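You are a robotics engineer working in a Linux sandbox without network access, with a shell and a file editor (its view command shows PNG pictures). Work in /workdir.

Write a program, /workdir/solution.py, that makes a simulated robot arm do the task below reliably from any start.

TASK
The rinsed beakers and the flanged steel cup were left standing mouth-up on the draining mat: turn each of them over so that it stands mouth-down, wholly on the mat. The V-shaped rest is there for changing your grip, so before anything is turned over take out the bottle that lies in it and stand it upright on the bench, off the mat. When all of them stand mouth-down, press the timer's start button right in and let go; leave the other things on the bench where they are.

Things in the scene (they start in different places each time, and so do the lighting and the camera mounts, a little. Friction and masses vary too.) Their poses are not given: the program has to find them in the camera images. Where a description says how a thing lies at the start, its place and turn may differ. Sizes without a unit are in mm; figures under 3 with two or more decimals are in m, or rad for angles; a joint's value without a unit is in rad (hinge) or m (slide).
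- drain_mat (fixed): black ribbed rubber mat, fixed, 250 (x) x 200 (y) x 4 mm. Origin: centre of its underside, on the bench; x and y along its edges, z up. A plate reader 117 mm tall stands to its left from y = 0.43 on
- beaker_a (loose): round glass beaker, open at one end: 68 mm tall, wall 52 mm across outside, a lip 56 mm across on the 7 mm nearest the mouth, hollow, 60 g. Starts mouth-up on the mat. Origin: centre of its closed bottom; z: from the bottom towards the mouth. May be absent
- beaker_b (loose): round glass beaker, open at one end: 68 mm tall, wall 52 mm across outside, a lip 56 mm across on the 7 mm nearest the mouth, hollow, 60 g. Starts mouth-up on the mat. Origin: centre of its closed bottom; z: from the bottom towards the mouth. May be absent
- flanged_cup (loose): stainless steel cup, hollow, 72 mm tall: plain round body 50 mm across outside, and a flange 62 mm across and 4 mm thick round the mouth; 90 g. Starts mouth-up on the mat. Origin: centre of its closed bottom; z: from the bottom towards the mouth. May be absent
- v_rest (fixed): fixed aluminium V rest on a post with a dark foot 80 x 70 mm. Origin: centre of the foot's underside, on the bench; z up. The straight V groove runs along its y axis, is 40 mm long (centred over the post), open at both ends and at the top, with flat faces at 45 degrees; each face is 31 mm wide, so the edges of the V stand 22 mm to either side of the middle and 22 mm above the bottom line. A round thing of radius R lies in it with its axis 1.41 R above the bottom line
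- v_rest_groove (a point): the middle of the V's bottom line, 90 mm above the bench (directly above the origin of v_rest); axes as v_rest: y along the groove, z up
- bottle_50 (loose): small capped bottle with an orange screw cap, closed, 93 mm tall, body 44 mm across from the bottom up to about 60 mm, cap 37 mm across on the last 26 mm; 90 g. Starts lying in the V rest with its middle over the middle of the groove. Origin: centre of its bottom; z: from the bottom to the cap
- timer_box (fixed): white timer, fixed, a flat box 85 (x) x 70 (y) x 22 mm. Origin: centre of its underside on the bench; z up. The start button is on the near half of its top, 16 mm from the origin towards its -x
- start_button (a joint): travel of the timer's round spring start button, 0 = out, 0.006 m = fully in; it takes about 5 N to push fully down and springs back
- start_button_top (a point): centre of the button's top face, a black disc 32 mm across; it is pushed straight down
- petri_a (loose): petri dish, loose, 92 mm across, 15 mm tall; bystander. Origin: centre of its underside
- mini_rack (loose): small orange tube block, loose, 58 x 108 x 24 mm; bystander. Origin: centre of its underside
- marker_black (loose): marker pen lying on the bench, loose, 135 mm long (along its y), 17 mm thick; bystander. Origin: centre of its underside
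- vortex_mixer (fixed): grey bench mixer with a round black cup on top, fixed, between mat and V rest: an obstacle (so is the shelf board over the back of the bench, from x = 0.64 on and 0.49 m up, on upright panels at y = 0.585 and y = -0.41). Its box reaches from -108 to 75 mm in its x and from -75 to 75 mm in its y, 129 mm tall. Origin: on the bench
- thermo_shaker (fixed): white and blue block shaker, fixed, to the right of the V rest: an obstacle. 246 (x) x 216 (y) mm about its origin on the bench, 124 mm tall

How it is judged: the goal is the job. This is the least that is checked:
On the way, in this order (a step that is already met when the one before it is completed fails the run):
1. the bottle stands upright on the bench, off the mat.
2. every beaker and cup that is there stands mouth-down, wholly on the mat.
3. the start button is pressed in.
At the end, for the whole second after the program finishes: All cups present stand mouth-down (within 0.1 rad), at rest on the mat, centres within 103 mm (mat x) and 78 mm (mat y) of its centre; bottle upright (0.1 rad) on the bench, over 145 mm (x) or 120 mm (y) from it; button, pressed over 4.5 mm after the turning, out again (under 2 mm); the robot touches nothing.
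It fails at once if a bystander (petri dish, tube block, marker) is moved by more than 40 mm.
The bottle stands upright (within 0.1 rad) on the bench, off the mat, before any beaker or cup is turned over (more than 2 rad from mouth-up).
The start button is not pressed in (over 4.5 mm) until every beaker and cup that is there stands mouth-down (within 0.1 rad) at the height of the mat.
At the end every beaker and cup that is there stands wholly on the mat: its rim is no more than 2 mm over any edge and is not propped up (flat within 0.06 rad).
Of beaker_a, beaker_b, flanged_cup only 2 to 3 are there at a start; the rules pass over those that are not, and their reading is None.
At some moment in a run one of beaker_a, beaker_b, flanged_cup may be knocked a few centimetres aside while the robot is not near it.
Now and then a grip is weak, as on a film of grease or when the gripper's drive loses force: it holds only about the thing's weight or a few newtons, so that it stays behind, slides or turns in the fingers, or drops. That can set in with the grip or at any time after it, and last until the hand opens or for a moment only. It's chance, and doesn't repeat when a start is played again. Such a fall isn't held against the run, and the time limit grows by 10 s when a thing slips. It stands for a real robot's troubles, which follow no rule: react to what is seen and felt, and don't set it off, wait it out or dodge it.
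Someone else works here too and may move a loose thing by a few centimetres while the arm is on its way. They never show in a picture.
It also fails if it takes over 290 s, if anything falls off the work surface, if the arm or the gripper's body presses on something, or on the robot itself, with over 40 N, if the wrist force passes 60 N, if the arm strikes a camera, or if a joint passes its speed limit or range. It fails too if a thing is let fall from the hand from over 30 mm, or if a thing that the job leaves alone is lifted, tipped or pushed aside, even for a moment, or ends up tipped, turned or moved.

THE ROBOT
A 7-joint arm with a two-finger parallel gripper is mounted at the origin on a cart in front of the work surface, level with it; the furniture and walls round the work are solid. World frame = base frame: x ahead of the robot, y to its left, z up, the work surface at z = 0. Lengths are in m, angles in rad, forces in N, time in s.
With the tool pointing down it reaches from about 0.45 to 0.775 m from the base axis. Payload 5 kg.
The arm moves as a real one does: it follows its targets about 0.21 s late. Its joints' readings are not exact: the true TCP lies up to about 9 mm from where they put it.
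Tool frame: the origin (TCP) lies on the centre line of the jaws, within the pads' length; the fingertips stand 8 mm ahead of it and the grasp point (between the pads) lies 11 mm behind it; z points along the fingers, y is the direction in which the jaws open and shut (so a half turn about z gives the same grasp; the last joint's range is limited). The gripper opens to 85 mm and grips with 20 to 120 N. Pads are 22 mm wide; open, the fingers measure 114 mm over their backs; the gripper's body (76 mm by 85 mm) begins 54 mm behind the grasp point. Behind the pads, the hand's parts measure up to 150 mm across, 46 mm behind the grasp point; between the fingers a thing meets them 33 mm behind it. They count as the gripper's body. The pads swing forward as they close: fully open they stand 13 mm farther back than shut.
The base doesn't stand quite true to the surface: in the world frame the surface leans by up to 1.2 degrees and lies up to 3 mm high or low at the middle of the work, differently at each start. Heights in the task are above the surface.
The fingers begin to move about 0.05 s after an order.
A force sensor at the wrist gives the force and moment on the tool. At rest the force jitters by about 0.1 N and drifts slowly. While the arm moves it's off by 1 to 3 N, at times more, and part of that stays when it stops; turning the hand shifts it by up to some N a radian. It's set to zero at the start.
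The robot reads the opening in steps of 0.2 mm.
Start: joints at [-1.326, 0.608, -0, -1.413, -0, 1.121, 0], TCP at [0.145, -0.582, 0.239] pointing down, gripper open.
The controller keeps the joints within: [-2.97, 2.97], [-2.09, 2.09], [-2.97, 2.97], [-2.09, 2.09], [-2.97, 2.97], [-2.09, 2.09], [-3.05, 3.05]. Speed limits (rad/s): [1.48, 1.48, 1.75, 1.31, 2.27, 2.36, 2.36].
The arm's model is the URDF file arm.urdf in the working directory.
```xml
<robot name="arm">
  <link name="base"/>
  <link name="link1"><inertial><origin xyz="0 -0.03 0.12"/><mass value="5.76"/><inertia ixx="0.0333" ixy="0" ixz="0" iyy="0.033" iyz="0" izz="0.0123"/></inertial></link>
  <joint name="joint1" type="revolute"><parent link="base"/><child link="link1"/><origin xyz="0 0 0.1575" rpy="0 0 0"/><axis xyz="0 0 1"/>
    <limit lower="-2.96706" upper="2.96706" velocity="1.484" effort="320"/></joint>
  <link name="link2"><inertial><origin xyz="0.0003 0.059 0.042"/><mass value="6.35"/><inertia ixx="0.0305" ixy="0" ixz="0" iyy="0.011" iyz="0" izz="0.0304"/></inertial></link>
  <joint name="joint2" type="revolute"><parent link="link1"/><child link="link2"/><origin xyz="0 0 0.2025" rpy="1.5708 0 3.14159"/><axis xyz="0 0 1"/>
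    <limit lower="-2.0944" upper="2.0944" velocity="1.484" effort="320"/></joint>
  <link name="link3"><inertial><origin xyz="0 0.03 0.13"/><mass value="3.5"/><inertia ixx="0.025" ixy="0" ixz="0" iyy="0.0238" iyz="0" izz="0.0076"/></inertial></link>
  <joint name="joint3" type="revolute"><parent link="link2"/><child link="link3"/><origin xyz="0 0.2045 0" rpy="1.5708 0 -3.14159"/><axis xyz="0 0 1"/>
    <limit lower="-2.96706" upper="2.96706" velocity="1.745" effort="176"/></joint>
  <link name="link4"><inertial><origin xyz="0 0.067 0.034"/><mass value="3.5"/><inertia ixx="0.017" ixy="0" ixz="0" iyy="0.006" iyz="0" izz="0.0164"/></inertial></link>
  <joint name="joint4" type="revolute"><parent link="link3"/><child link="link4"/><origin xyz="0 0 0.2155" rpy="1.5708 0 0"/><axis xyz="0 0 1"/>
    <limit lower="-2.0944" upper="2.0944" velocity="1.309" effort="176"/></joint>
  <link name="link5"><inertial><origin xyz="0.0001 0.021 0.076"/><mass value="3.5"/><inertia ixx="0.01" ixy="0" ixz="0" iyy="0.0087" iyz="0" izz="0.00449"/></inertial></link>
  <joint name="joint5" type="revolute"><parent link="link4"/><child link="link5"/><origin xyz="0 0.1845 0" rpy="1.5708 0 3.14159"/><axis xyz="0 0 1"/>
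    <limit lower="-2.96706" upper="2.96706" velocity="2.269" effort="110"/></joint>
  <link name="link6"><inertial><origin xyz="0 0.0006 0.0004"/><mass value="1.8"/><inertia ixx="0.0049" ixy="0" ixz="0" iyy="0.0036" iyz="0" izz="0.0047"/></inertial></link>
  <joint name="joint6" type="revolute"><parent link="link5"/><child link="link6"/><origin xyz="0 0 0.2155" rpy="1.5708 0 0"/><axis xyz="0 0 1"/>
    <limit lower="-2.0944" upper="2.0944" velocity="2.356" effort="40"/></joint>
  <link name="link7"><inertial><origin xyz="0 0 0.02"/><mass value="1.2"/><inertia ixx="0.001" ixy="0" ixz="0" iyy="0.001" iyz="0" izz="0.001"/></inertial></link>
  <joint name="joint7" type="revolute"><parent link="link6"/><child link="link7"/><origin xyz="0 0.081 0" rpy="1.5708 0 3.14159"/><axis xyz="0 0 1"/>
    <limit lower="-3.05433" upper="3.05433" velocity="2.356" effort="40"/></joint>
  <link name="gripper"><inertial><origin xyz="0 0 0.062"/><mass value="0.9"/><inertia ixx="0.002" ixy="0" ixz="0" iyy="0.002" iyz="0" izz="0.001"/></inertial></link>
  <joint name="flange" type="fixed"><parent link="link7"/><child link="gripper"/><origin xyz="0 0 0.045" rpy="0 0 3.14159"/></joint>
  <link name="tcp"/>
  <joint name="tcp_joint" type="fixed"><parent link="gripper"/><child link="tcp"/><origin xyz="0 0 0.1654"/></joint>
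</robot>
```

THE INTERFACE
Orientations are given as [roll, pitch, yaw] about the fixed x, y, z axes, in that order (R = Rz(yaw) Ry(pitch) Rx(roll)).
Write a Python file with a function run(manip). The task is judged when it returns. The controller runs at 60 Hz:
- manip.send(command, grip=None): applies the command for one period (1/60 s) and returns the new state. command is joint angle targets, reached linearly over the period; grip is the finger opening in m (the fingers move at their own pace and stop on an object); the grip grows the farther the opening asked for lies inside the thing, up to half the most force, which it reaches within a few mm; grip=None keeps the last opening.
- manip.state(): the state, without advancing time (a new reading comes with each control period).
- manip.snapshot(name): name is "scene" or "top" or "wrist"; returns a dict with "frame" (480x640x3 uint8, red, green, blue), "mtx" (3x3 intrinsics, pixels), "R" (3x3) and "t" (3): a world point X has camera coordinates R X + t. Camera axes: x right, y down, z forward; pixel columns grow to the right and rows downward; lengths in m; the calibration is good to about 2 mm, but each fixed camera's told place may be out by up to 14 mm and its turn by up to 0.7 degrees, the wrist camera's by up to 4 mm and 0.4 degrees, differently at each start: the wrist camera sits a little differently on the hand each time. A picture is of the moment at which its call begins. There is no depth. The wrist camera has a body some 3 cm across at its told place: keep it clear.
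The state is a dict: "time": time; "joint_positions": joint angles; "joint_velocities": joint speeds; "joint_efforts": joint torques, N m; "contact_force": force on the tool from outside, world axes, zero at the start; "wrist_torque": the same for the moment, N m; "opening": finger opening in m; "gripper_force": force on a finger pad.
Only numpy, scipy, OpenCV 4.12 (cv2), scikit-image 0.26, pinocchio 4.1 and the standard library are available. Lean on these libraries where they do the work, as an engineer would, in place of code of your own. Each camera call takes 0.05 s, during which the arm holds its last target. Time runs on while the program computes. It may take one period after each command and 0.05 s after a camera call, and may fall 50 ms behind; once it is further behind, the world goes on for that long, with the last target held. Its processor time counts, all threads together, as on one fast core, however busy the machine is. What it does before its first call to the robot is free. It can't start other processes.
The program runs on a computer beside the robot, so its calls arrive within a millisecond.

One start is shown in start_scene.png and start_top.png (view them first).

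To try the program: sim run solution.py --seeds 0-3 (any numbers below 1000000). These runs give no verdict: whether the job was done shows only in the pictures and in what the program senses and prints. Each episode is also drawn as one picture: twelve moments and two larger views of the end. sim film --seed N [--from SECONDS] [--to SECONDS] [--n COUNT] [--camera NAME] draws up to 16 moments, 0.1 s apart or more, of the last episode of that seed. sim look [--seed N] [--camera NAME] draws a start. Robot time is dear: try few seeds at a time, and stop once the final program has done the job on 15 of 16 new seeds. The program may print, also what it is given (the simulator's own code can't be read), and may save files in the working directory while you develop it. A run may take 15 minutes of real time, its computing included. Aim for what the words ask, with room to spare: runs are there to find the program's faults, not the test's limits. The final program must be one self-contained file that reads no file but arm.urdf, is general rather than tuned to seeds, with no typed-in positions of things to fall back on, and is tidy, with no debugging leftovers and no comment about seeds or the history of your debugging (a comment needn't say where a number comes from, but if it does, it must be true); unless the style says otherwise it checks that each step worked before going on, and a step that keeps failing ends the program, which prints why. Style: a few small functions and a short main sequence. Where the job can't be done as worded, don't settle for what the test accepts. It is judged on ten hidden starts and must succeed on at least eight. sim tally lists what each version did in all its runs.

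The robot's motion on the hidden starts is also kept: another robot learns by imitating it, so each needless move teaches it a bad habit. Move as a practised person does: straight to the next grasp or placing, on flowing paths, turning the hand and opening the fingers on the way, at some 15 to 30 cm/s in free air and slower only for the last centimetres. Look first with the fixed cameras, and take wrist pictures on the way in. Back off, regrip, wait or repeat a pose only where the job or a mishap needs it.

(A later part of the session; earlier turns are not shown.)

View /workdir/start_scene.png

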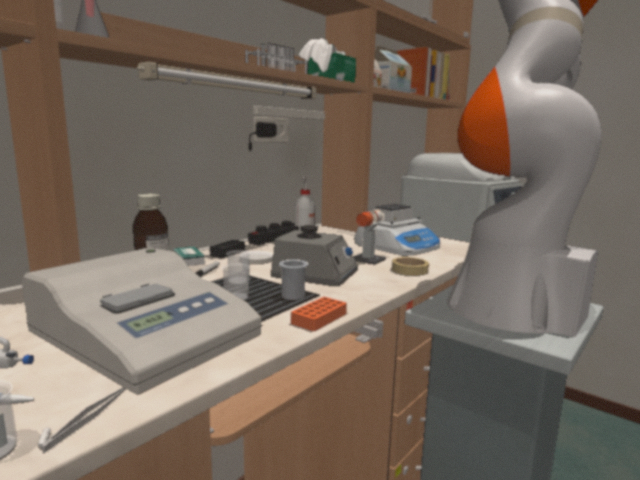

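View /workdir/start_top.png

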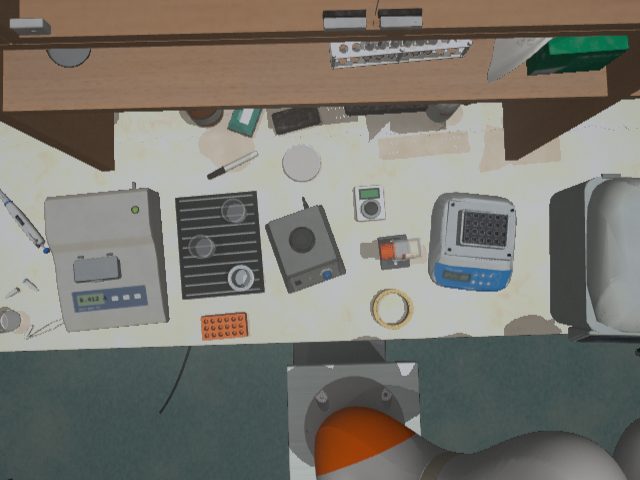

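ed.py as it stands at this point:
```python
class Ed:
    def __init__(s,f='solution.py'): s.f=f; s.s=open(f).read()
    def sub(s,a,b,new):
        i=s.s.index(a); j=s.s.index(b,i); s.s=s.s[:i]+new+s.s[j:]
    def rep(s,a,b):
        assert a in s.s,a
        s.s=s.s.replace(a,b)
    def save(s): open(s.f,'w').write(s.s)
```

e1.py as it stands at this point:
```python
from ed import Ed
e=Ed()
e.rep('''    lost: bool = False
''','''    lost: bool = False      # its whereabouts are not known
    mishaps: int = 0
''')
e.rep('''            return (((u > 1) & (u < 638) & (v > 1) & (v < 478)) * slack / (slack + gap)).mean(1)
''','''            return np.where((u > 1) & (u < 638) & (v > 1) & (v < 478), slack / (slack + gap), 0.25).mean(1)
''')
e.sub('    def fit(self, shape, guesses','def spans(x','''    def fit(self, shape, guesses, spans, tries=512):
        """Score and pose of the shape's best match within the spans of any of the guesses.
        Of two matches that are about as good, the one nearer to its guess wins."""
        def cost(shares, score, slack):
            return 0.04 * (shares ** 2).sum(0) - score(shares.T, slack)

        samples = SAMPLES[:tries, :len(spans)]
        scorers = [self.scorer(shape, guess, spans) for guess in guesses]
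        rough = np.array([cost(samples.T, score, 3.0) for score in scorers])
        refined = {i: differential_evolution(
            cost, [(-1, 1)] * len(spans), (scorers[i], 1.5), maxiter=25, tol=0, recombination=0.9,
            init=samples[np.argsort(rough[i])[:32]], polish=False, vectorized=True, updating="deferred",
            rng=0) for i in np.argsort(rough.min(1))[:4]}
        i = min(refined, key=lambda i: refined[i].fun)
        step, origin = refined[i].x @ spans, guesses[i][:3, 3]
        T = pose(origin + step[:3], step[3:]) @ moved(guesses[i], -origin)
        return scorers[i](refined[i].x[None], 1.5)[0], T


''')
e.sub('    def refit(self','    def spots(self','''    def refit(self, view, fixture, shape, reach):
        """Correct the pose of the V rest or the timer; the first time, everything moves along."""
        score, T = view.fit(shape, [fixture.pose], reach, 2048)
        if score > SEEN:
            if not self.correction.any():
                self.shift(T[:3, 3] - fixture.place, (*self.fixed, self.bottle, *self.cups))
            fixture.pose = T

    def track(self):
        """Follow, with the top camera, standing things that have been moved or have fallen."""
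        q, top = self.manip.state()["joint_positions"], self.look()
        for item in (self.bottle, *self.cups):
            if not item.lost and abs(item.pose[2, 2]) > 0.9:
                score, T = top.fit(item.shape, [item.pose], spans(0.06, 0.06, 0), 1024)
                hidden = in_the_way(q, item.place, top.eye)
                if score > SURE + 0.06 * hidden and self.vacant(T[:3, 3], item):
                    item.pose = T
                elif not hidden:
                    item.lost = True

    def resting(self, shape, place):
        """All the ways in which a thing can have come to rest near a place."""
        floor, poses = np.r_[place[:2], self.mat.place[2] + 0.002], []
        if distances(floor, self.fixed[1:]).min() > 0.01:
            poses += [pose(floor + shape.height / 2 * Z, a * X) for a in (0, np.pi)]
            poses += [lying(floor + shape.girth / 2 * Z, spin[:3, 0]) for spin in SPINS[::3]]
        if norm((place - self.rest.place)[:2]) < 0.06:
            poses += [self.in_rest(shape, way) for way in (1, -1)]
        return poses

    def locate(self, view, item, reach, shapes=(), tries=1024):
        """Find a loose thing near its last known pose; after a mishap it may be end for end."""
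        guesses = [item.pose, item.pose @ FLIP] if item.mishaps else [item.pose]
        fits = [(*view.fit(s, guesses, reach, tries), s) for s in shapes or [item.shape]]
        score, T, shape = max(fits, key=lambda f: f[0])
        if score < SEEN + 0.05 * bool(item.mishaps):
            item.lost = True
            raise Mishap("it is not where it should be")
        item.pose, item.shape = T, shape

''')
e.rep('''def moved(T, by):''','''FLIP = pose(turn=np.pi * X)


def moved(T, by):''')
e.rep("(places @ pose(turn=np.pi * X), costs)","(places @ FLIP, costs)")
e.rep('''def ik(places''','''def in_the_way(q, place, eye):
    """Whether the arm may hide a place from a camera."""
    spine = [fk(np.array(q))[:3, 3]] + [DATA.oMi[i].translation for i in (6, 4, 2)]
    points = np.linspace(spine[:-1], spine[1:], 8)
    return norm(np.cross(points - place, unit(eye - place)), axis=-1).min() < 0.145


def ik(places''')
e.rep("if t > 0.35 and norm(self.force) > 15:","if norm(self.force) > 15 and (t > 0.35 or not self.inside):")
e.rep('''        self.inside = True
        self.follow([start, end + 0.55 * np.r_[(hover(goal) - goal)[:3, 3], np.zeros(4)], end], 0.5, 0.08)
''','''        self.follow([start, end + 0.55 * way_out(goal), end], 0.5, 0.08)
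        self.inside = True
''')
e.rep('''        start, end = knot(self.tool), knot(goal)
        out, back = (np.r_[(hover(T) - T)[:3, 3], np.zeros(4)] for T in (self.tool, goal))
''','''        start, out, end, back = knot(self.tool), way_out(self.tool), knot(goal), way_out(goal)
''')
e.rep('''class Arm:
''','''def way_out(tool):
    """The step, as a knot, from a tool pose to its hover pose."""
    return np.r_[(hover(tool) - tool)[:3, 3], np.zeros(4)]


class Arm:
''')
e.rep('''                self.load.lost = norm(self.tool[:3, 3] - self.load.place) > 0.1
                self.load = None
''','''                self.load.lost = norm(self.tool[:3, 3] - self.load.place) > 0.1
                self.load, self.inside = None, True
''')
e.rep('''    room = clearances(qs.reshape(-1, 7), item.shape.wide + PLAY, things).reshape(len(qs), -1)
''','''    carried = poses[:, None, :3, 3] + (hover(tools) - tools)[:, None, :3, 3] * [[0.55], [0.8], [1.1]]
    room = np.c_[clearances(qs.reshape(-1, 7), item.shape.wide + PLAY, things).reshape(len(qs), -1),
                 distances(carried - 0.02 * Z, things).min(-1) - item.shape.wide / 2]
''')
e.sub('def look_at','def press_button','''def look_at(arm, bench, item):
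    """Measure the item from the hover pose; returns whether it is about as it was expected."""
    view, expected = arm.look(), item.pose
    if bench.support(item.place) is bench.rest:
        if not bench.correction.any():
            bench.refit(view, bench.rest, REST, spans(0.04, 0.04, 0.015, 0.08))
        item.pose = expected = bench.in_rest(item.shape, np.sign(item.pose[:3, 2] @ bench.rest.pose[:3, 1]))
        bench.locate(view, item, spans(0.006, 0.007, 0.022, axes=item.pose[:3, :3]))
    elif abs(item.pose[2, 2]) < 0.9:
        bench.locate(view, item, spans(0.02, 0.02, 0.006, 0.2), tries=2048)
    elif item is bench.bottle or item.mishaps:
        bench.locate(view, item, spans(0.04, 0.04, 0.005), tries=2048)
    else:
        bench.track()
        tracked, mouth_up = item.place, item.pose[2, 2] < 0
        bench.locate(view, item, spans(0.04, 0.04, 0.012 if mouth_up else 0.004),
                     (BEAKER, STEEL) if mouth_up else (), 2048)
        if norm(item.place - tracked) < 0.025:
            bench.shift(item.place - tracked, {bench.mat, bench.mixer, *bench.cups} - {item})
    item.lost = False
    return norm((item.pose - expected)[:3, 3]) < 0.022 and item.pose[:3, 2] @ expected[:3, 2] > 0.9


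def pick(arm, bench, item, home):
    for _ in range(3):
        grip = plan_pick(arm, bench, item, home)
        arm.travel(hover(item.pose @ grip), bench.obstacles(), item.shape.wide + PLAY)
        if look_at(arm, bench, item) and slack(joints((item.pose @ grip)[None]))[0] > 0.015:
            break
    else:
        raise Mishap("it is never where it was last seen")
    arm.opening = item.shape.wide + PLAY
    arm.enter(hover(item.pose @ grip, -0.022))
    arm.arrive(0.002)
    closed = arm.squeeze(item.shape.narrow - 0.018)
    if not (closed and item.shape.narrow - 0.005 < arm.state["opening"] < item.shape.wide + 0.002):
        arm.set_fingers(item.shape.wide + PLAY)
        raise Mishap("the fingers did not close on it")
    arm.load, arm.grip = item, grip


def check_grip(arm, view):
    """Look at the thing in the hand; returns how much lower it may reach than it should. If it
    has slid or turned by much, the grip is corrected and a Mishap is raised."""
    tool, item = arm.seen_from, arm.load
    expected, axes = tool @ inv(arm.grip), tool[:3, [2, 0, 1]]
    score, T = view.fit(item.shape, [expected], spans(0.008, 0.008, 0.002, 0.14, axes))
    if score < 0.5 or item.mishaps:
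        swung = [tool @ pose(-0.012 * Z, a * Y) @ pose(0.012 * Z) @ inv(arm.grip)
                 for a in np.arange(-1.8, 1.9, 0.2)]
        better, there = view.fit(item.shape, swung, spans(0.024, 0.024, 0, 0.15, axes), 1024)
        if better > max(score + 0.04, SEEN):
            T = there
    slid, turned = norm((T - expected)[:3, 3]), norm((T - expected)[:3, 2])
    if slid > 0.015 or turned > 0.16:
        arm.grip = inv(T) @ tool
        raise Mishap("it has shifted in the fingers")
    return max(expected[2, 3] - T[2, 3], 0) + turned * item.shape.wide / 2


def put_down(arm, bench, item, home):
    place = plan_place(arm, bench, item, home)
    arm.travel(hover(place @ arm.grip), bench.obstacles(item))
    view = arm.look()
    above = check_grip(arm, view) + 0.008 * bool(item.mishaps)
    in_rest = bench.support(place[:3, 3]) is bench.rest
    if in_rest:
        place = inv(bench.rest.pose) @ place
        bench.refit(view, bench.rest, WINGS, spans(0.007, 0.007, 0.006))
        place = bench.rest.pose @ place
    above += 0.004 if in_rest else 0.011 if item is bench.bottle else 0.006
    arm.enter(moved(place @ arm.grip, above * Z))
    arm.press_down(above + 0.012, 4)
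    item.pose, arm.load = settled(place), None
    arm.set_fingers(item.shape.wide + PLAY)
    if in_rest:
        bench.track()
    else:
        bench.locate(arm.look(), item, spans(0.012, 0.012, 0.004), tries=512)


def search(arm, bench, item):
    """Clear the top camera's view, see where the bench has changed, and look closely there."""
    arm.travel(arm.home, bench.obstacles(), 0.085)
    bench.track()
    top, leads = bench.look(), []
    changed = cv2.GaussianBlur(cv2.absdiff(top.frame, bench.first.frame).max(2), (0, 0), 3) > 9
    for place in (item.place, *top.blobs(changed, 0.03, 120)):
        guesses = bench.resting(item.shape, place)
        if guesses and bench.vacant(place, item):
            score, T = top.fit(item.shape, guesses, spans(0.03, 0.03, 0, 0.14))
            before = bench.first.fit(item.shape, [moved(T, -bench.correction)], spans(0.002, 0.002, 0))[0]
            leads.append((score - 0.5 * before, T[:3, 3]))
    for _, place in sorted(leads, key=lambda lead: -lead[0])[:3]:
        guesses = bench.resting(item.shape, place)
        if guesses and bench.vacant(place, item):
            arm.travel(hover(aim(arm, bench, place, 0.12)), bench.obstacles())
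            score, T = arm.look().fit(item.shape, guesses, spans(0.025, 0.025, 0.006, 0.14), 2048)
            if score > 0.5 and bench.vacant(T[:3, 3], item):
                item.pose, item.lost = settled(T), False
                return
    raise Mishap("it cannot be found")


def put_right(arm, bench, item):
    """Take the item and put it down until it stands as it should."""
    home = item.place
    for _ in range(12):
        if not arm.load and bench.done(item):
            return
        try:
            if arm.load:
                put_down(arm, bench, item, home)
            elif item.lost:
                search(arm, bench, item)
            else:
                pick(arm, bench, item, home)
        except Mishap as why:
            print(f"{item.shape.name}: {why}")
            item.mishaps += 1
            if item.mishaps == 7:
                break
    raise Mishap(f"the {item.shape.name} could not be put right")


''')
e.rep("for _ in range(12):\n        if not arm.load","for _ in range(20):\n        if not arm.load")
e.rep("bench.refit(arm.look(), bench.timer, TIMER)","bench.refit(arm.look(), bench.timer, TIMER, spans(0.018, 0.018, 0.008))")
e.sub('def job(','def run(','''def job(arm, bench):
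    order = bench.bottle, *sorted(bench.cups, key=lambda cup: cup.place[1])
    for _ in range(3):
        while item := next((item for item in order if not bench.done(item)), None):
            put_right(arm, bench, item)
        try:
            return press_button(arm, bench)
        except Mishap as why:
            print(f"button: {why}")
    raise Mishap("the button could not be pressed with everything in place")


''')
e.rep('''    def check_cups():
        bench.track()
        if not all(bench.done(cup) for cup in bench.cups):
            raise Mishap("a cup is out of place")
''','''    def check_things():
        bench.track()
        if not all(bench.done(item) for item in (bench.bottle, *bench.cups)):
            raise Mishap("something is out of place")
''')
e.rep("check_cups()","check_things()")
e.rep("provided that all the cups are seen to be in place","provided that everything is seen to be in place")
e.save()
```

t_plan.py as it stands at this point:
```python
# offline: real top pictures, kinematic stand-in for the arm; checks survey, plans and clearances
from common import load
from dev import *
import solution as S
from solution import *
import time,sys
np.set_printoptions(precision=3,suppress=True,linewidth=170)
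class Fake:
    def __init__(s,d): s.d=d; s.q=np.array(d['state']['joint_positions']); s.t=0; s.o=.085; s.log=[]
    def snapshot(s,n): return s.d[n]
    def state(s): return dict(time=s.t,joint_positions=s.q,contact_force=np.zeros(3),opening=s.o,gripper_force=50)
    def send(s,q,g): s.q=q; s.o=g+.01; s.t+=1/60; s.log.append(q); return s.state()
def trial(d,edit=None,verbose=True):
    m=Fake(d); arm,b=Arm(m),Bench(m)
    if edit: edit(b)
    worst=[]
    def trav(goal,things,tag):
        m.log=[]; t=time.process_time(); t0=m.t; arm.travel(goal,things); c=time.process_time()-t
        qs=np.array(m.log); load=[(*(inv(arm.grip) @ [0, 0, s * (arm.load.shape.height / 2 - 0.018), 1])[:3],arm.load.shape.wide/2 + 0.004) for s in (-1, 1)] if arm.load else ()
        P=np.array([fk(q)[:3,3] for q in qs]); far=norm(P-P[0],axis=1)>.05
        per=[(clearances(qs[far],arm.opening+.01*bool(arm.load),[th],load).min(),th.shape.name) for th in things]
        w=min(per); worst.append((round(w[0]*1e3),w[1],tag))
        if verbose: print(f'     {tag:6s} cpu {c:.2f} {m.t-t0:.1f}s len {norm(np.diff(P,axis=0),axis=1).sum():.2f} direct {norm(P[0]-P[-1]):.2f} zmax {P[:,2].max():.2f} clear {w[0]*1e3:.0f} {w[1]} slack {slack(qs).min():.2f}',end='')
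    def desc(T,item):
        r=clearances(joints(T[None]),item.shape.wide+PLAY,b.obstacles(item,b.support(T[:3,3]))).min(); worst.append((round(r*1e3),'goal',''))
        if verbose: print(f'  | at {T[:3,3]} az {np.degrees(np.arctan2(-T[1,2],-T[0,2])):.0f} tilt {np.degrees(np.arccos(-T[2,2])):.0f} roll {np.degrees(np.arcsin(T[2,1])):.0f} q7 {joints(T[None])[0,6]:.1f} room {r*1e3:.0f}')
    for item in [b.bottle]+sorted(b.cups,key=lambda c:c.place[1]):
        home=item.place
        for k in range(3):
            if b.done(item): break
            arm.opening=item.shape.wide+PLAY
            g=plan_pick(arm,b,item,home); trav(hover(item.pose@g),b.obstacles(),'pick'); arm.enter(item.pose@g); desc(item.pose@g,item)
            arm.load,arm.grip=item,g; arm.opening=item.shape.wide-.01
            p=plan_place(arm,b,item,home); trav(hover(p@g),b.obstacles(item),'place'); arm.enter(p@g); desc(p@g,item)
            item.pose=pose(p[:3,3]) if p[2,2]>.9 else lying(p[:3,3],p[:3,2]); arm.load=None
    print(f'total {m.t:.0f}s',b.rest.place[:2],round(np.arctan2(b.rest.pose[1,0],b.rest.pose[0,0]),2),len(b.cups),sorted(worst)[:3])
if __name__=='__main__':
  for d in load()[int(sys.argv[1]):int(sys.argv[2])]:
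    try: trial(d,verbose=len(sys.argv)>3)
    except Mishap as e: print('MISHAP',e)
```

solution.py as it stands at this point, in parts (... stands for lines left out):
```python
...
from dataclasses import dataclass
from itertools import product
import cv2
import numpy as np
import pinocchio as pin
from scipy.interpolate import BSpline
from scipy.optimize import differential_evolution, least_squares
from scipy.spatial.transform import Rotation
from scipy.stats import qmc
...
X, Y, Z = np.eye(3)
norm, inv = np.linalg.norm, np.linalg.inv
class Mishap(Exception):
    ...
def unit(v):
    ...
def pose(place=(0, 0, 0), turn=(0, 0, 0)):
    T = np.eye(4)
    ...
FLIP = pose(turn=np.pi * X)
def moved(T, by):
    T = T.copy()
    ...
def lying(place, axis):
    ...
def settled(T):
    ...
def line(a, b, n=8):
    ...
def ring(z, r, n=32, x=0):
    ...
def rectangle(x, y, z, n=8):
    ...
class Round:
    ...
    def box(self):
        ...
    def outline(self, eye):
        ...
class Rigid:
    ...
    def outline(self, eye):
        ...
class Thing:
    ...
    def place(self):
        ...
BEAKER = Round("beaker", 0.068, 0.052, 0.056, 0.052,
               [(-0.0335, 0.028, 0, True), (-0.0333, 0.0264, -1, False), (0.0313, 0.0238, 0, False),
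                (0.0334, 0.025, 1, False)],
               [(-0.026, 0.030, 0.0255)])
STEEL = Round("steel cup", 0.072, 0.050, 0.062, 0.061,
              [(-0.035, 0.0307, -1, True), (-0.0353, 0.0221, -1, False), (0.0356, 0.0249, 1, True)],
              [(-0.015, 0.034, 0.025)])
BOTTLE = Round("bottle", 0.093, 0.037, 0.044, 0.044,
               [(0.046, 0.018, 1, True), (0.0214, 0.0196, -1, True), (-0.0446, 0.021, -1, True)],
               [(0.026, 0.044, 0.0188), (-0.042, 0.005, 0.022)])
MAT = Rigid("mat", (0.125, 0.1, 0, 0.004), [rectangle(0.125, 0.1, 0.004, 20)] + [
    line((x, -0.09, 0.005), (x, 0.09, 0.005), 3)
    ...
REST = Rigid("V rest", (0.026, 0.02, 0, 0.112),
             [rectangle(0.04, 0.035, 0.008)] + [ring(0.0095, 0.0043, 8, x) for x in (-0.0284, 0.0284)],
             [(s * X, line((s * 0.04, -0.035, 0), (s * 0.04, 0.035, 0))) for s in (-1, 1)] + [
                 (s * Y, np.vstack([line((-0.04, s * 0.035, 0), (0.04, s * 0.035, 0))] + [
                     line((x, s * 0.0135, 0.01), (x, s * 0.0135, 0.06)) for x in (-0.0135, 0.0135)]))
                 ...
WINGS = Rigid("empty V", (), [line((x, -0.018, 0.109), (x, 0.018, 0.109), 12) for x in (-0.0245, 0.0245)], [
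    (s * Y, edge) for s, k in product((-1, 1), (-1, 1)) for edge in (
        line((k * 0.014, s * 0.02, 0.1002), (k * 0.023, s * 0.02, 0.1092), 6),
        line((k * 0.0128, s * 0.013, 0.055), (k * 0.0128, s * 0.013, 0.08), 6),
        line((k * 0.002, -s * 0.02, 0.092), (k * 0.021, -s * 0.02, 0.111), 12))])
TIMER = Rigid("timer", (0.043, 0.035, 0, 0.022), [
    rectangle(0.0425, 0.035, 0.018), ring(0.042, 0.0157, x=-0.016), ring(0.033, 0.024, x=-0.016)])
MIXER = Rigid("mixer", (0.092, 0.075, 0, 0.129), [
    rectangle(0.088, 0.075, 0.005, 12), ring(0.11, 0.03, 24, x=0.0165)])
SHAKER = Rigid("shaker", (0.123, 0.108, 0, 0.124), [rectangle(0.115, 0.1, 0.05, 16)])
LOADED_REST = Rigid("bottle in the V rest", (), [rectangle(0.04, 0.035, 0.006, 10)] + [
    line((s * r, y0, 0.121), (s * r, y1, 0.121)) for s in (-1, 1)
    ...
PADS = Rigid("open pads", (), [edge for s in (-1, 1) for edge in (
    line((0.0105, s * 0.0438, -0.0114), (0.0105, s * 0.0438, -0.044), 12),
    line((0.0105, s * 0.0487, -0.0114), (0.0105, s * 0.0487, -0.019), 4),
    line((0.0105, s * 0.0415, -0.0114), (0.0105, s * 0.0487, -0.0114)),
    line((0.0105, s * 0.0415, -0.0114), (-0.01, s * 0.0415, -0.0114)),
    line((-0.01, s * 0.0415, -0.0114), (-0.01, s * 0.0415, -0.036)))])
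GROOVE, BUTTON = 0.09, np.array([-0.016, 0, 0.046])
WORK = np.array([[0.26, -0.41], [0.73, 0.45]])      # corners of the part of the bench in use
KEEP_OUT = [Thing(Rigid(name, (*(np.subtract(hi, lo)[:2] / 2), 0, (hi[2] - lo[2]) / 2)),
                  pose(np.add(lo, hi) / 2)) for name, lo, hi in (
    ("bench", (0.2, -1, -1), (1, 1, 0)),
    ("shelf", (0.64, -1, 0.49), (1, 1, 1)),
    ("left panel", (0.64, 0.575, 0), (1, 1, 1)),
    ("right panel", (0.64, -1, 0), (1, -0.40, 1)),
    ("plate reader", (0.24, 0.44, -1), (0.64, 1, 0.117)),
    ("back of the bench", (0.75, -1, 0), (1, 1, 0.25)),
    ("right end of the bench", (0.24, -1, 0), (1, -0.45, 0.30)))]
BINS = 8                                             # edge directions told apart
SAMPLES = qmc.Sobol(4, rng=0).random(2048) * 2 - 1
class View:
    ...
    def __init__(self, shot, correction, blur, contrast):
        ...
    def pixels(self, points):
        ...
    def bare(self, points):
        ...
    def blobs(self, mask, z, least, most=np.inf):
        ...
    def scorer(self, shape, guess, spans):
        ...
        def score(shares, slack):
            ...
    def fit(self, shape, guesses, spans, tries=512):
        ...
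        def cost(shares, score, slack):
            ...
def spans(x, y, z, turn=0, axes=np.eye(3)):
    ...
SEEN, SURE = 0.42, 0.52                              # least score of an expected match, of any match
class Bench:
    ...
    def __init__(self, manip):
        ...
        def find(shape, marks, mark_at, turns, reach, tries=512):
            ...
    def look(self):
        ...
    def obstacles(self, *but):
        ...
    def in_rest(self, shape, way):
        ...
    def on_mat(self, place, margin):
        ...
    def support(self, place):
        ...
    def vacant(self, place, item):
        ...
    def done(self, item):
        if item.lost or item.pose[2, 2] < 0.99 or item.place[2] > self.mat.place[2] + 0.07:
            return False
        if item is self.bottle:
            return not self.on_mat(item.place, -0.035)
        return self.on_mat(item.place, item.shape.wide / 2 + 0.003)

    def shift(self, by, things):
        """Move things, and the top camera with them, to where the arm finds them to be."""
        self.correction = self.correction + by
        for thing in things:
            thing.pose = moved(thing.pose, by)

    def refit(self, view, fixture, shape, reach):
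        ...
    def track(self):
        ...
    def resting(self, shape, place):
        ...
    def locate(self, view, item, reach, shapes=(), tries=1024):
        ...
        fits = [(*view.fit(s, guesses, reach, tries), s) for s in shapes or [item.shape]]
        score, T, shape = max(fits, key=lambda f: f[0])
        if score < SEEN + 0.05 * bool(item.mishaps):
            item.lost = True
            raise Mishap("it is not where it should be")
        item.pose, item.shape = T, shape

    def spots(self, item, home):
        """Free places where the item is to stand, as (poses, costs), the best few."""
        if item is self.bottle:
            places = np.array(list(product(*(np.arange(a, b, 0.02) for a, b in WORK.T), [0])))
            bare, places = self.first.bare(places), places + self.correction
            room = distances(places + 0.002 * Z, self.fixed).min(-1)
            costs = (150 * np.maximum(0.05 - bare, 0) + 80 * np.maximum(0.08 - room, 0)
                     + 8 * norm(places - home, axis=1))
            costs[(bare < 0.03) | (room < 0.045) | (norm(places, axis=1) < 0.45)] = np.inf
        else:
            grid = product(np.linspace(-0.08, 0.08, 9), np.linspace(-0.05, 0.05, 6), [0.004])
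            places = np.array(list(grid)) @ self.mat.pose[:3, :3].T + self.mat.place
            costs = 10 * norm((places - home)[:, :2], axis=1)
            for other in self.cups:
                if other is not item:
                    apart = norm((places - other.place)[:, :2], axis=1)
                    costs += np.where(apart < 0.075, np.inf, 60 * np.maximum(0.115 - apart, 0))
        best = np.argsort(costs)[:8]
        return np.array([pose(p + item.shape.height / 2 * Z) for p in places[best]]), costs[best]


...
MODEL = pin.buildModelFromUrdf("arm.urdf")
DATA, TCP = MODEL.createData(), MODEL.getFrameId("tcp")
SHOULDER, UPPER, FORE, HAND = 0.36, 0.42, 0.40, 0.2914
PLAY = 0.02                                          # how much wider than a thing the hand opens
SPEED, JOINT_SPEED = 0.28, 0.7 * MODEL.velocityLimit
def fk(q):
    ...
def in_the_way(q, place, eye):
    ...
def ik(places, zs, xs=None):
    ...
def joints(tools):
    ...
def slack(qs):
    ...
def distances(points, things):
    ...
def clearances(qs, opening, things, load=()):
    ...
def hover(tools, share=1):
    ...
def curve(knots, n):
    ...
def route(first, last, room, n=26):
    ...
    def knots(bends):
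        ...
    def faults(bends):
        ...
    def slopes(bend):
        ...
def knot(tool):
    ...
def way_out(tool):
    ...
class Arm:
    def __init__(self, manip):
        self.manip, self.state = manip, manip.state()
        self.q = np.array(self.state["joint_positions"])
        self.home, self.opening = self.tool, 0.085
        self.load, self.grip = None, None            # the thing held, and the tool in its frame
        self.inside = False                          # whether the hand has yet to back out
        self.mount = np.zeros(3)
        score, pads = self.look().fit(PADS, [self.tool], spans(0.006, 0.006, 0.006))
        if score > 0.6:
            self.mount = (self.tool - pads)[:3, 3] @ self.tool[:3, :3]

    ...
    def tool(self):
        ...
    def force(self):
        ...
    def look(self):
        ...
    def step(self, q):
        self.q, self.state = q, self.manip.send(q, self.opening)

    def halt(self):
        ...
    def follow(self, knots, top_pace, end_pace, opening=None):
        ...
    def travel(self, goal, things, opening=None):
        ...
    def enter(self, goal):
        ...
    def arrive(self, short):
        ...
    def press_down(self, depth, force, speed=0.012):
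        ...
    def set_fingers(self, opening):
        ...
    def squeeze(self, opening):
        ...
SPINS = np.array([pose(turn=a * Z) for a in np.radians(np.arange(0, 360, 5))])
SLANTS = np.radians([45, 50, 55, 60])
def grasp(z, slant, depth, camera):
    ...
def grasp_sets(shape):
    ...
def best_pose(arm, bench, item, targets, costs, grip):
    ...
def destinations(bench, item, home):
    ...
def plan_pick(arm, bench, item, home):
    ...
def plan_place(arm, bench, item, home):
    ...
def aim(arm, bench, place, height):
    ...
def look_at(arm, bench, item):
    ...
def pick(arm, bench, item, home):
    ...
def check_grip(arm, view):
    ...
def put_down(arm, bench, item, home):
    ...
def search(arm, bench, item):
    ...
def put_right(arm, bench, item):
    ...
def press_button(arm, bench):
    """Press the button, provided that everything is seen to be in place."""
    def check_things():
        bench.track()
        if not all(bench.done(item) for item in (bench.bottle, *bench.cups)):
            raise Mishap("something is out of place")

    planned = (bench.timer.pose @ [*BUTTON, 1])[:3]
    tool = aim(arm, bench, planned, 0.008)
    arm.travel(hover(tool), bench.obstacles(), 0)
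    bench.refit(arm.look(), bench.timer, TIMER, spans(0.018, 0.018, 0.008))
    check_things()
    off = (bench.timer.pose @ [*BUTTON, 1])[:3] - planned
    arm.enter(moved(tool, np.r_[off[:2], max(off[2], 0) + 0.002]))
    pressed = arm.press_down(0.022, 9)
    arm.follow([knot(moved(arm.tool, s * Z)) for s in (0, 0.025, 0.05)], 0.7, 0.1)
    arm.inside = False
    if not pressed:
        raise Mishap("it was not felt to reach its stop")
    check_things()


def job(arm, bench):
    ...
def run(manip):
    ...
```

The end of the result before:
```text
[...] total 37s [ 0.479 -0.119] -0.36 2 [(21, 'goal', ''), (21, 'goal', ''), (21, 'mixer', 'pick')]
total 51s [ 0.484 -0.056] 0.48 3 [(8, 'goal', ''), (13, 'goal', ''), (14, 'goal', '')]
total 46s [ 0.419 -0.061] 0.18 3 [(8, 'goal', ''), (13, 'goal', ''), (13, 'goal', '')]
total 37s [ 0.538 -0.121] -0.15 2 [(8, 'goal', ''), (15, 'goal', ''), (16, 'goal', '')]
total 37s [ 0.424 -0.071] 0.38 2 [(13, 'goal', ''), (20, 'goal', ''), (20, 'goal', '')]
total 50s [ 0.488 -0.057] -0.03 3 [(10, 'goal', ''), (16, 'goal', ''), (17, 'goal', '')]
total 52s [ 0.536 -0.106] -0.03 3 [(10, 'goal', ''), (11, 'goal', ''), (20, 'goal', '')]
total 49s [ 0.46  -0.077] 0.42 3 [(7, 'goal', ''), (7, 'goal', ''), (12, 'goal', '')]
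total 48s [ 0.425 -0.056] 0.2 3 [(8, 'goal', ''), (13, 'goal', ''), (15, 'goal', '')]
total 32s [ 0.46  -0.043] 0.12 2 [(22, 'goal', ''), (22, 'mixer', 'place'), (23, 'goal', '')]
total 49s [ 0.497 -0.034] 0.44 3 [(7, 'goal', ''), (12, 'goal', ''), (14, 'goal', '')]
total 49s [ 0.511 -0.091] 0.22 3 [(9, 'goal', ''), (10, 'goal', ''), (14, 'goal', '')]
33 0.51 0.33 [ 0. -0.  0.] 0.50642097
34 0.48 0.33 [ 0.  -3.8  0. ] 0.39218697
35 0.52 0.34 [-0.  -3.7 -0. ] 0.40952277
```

```bash
cd /workdir && cat > e1.py <<'EOF'
from ed import Ed
e=Ed()
e.rep('''    mishaps: int = 0

''','''    mishaps: int = 0

    def __post_init__(self):
        self.home = self.place

''')
e.rep("def spots(self, item, home):","def spots(self, item):")
e.rep("norm(places - home, axis=1)","norm(places - item.home, axis=1)")
e.rep("norm((places - home)[:, :2], axis=1)","norm((places - item.home)[:, :2], axis=1)")
e.rep("item, home)","item)")
e.rep('''    def shift(self, by, things):''','''    def next_item(self):
        """The bottle first; then whatever is in the V or lost; cups already turned come last."""
        return min((t for t in (self.bottle, *self.cups) if not self.done(t)), default=None, key=lambda t: (
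            t is not self.bottle, self.support(t.place) is not self.rest, not t.lost, t.pose[2, 2] > 0.9,
            t.home[1]))

    def shift(self, by, things):''')
e.rep('''        self.inside = False                          # whether''','''        self.slackened = False                       # whether the grip on it has been weak
        self.inside = False                          # whether''')
e.rep('''        self.q, self.state = q, self.manip.send(q, self.opening)
''','''        self.q, self.state = q, self.manip.send(q, self.opening)
        self.slackened |= self.state["gripper_force"] < 45
''')
e.rep("if score < 0.5 or item.mishaps:","if score < 0.5 or item.mishaps or arm.slackened:")
e.sub('def pick(','    arm.opening = item','''def pick(arm, bench, item):
    """Take the item, unless what is seen on the way in calls for another plan."""
    grip = plan_pick(arm, bench, item)
    arm.travel(hover(item.pose @ grip), bench.obstacles(), item.shape.wide + PLAY)
    if not (look_at(arm, bench, item) and bench.next_item() is item
            and slack(joints((item.pose @ grip)[None]))[0] > 0.015):
        return
''')
e.rep("arm.load, arm.grip = item, grip","arm.load, arm.grip, arm.slackened = item, grip, False")
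e.sub('def put_right','def press_button','')
e.sub('''    def check_things():''','    planned = (bench.timer','')
e.rep('''    check_things()
    off =''','''    bench.track()
    if bench.next_item():
        return False
    off =''')
e.rep('''        raise Mishap("it was not felt to reach its stop")
    check_things()
''','''        raise Mishap("the button was not felt to reach its stop")
    bench.track()
    return not bench.next_item()
''')
e.rep('"""Press the button, provided that everything is seen to be in place."""','"""Press the button, unless something is seen to be out of place; returns whether all is done."""')
e.s=e.s[:e.s.index('def job(')]+'''def job(arm, bench):
    for _ in range(45):
        item = arm.load or bench.next_item() or bench.timer
        try:
            if arm.load:
                put_down(arm, bench, item)
            elif item.lost:
                search(arm, bench, item)
            elif item is not bench.timer:
                pick(arm, bench, item)
            elif press_button(arm, bench):
                return
        except Mishap as why:
            print(f"{item.shape.name}: {why}")
            item.mishaps += 1
            if item.mishaps == 7:
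                raise Mishap(f"things keep going wrong with the {item.shape.name}")
    raise Mishap(f"the {item.shape.name} will not stay in place")


def run(manip):
    try:
        job(Arm(manip), Bench(manip))
        print("done")
    except Mishap as why:
        print(f"stopped: {why}")
'''
e.save()
t=Ed('t_plan.py'); t.rep('item,home)','item)'); t.save()
EOF
python e1.py && OMP_NUM_THREADS=1 python t_plan.py 0 3 | cut -c1-110 && sim run devrun.py --seeds 101,104,107,108
```

```text
total 38s [ 0.47  -0.109] 0.28 2 [(11, 'goal', ''), (13, 'goal', ''), (19, 'goal', '')]
total 34s [ 0.444 -0.05 ] -0.06 2 [(20, 'goal', ''), (23, 'goal', ''), (23, 'goal', '')]
total 36s [ 0.546 -0.104] 0.24 2 [(15, 'right panel', 'place'), (16, 'goal', ''), (18, 'shelf', 'place')]
seed 101: ran (54.43 s, 0.92 s of it while the program computed)
  peaks (forces smoothed over 0.04 s; joint_speed as a share of its limit): {'wrist_N': 20.98, 'joint_speed': 0.7}; upsets: ['beaker_a knocked at 49.3 s']
  printed:
    done
    saved 7744
seed 104: ran (77.87 s, 1.38 s of it while the program computed)
  peaks (forces smoothed over 0.04 s; joint_speed as a share of its limit): {'wrist_N': 24.42, 'joint_speed': 0.7}; upsets: ['beaker_a knocked at 30.3 s']
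  printed:
    done
    saved 4012
seed 107: ran (80.68 s, 1.15 s of it while the program computed)
  peaks (forces smoothed over 0.04 s; joint_speed as a share of its limit): {'wrist_N': 25.36, 'joint_speed': 0.7}; upsets: ['beaker_b knocked at 54.1 s']
  printed:
    done
    saved 1610
seed 108: ran (70.93 s, 1.18 s of it while the program computed)
  peaks (forces smoothed over 0.04 s; joint_speed as a share of its limit): {'wrist_N': 28.84, 'joint_speed': 0.7}; upsets: ['beaker_b knocked at 55.7 s']
  printed:
    done
    saved 5786
seed 101 drawn, picture: /workdir/pics/film_46_101.png
seed 104 drawn, picture: /workdir/pics/film_46_104.png
seed 107 drawn, picture: /workdir/pics/film_46_107.png
seed 108 drawn, picture: /workdir/pics/film_46_108.png
4 run
```

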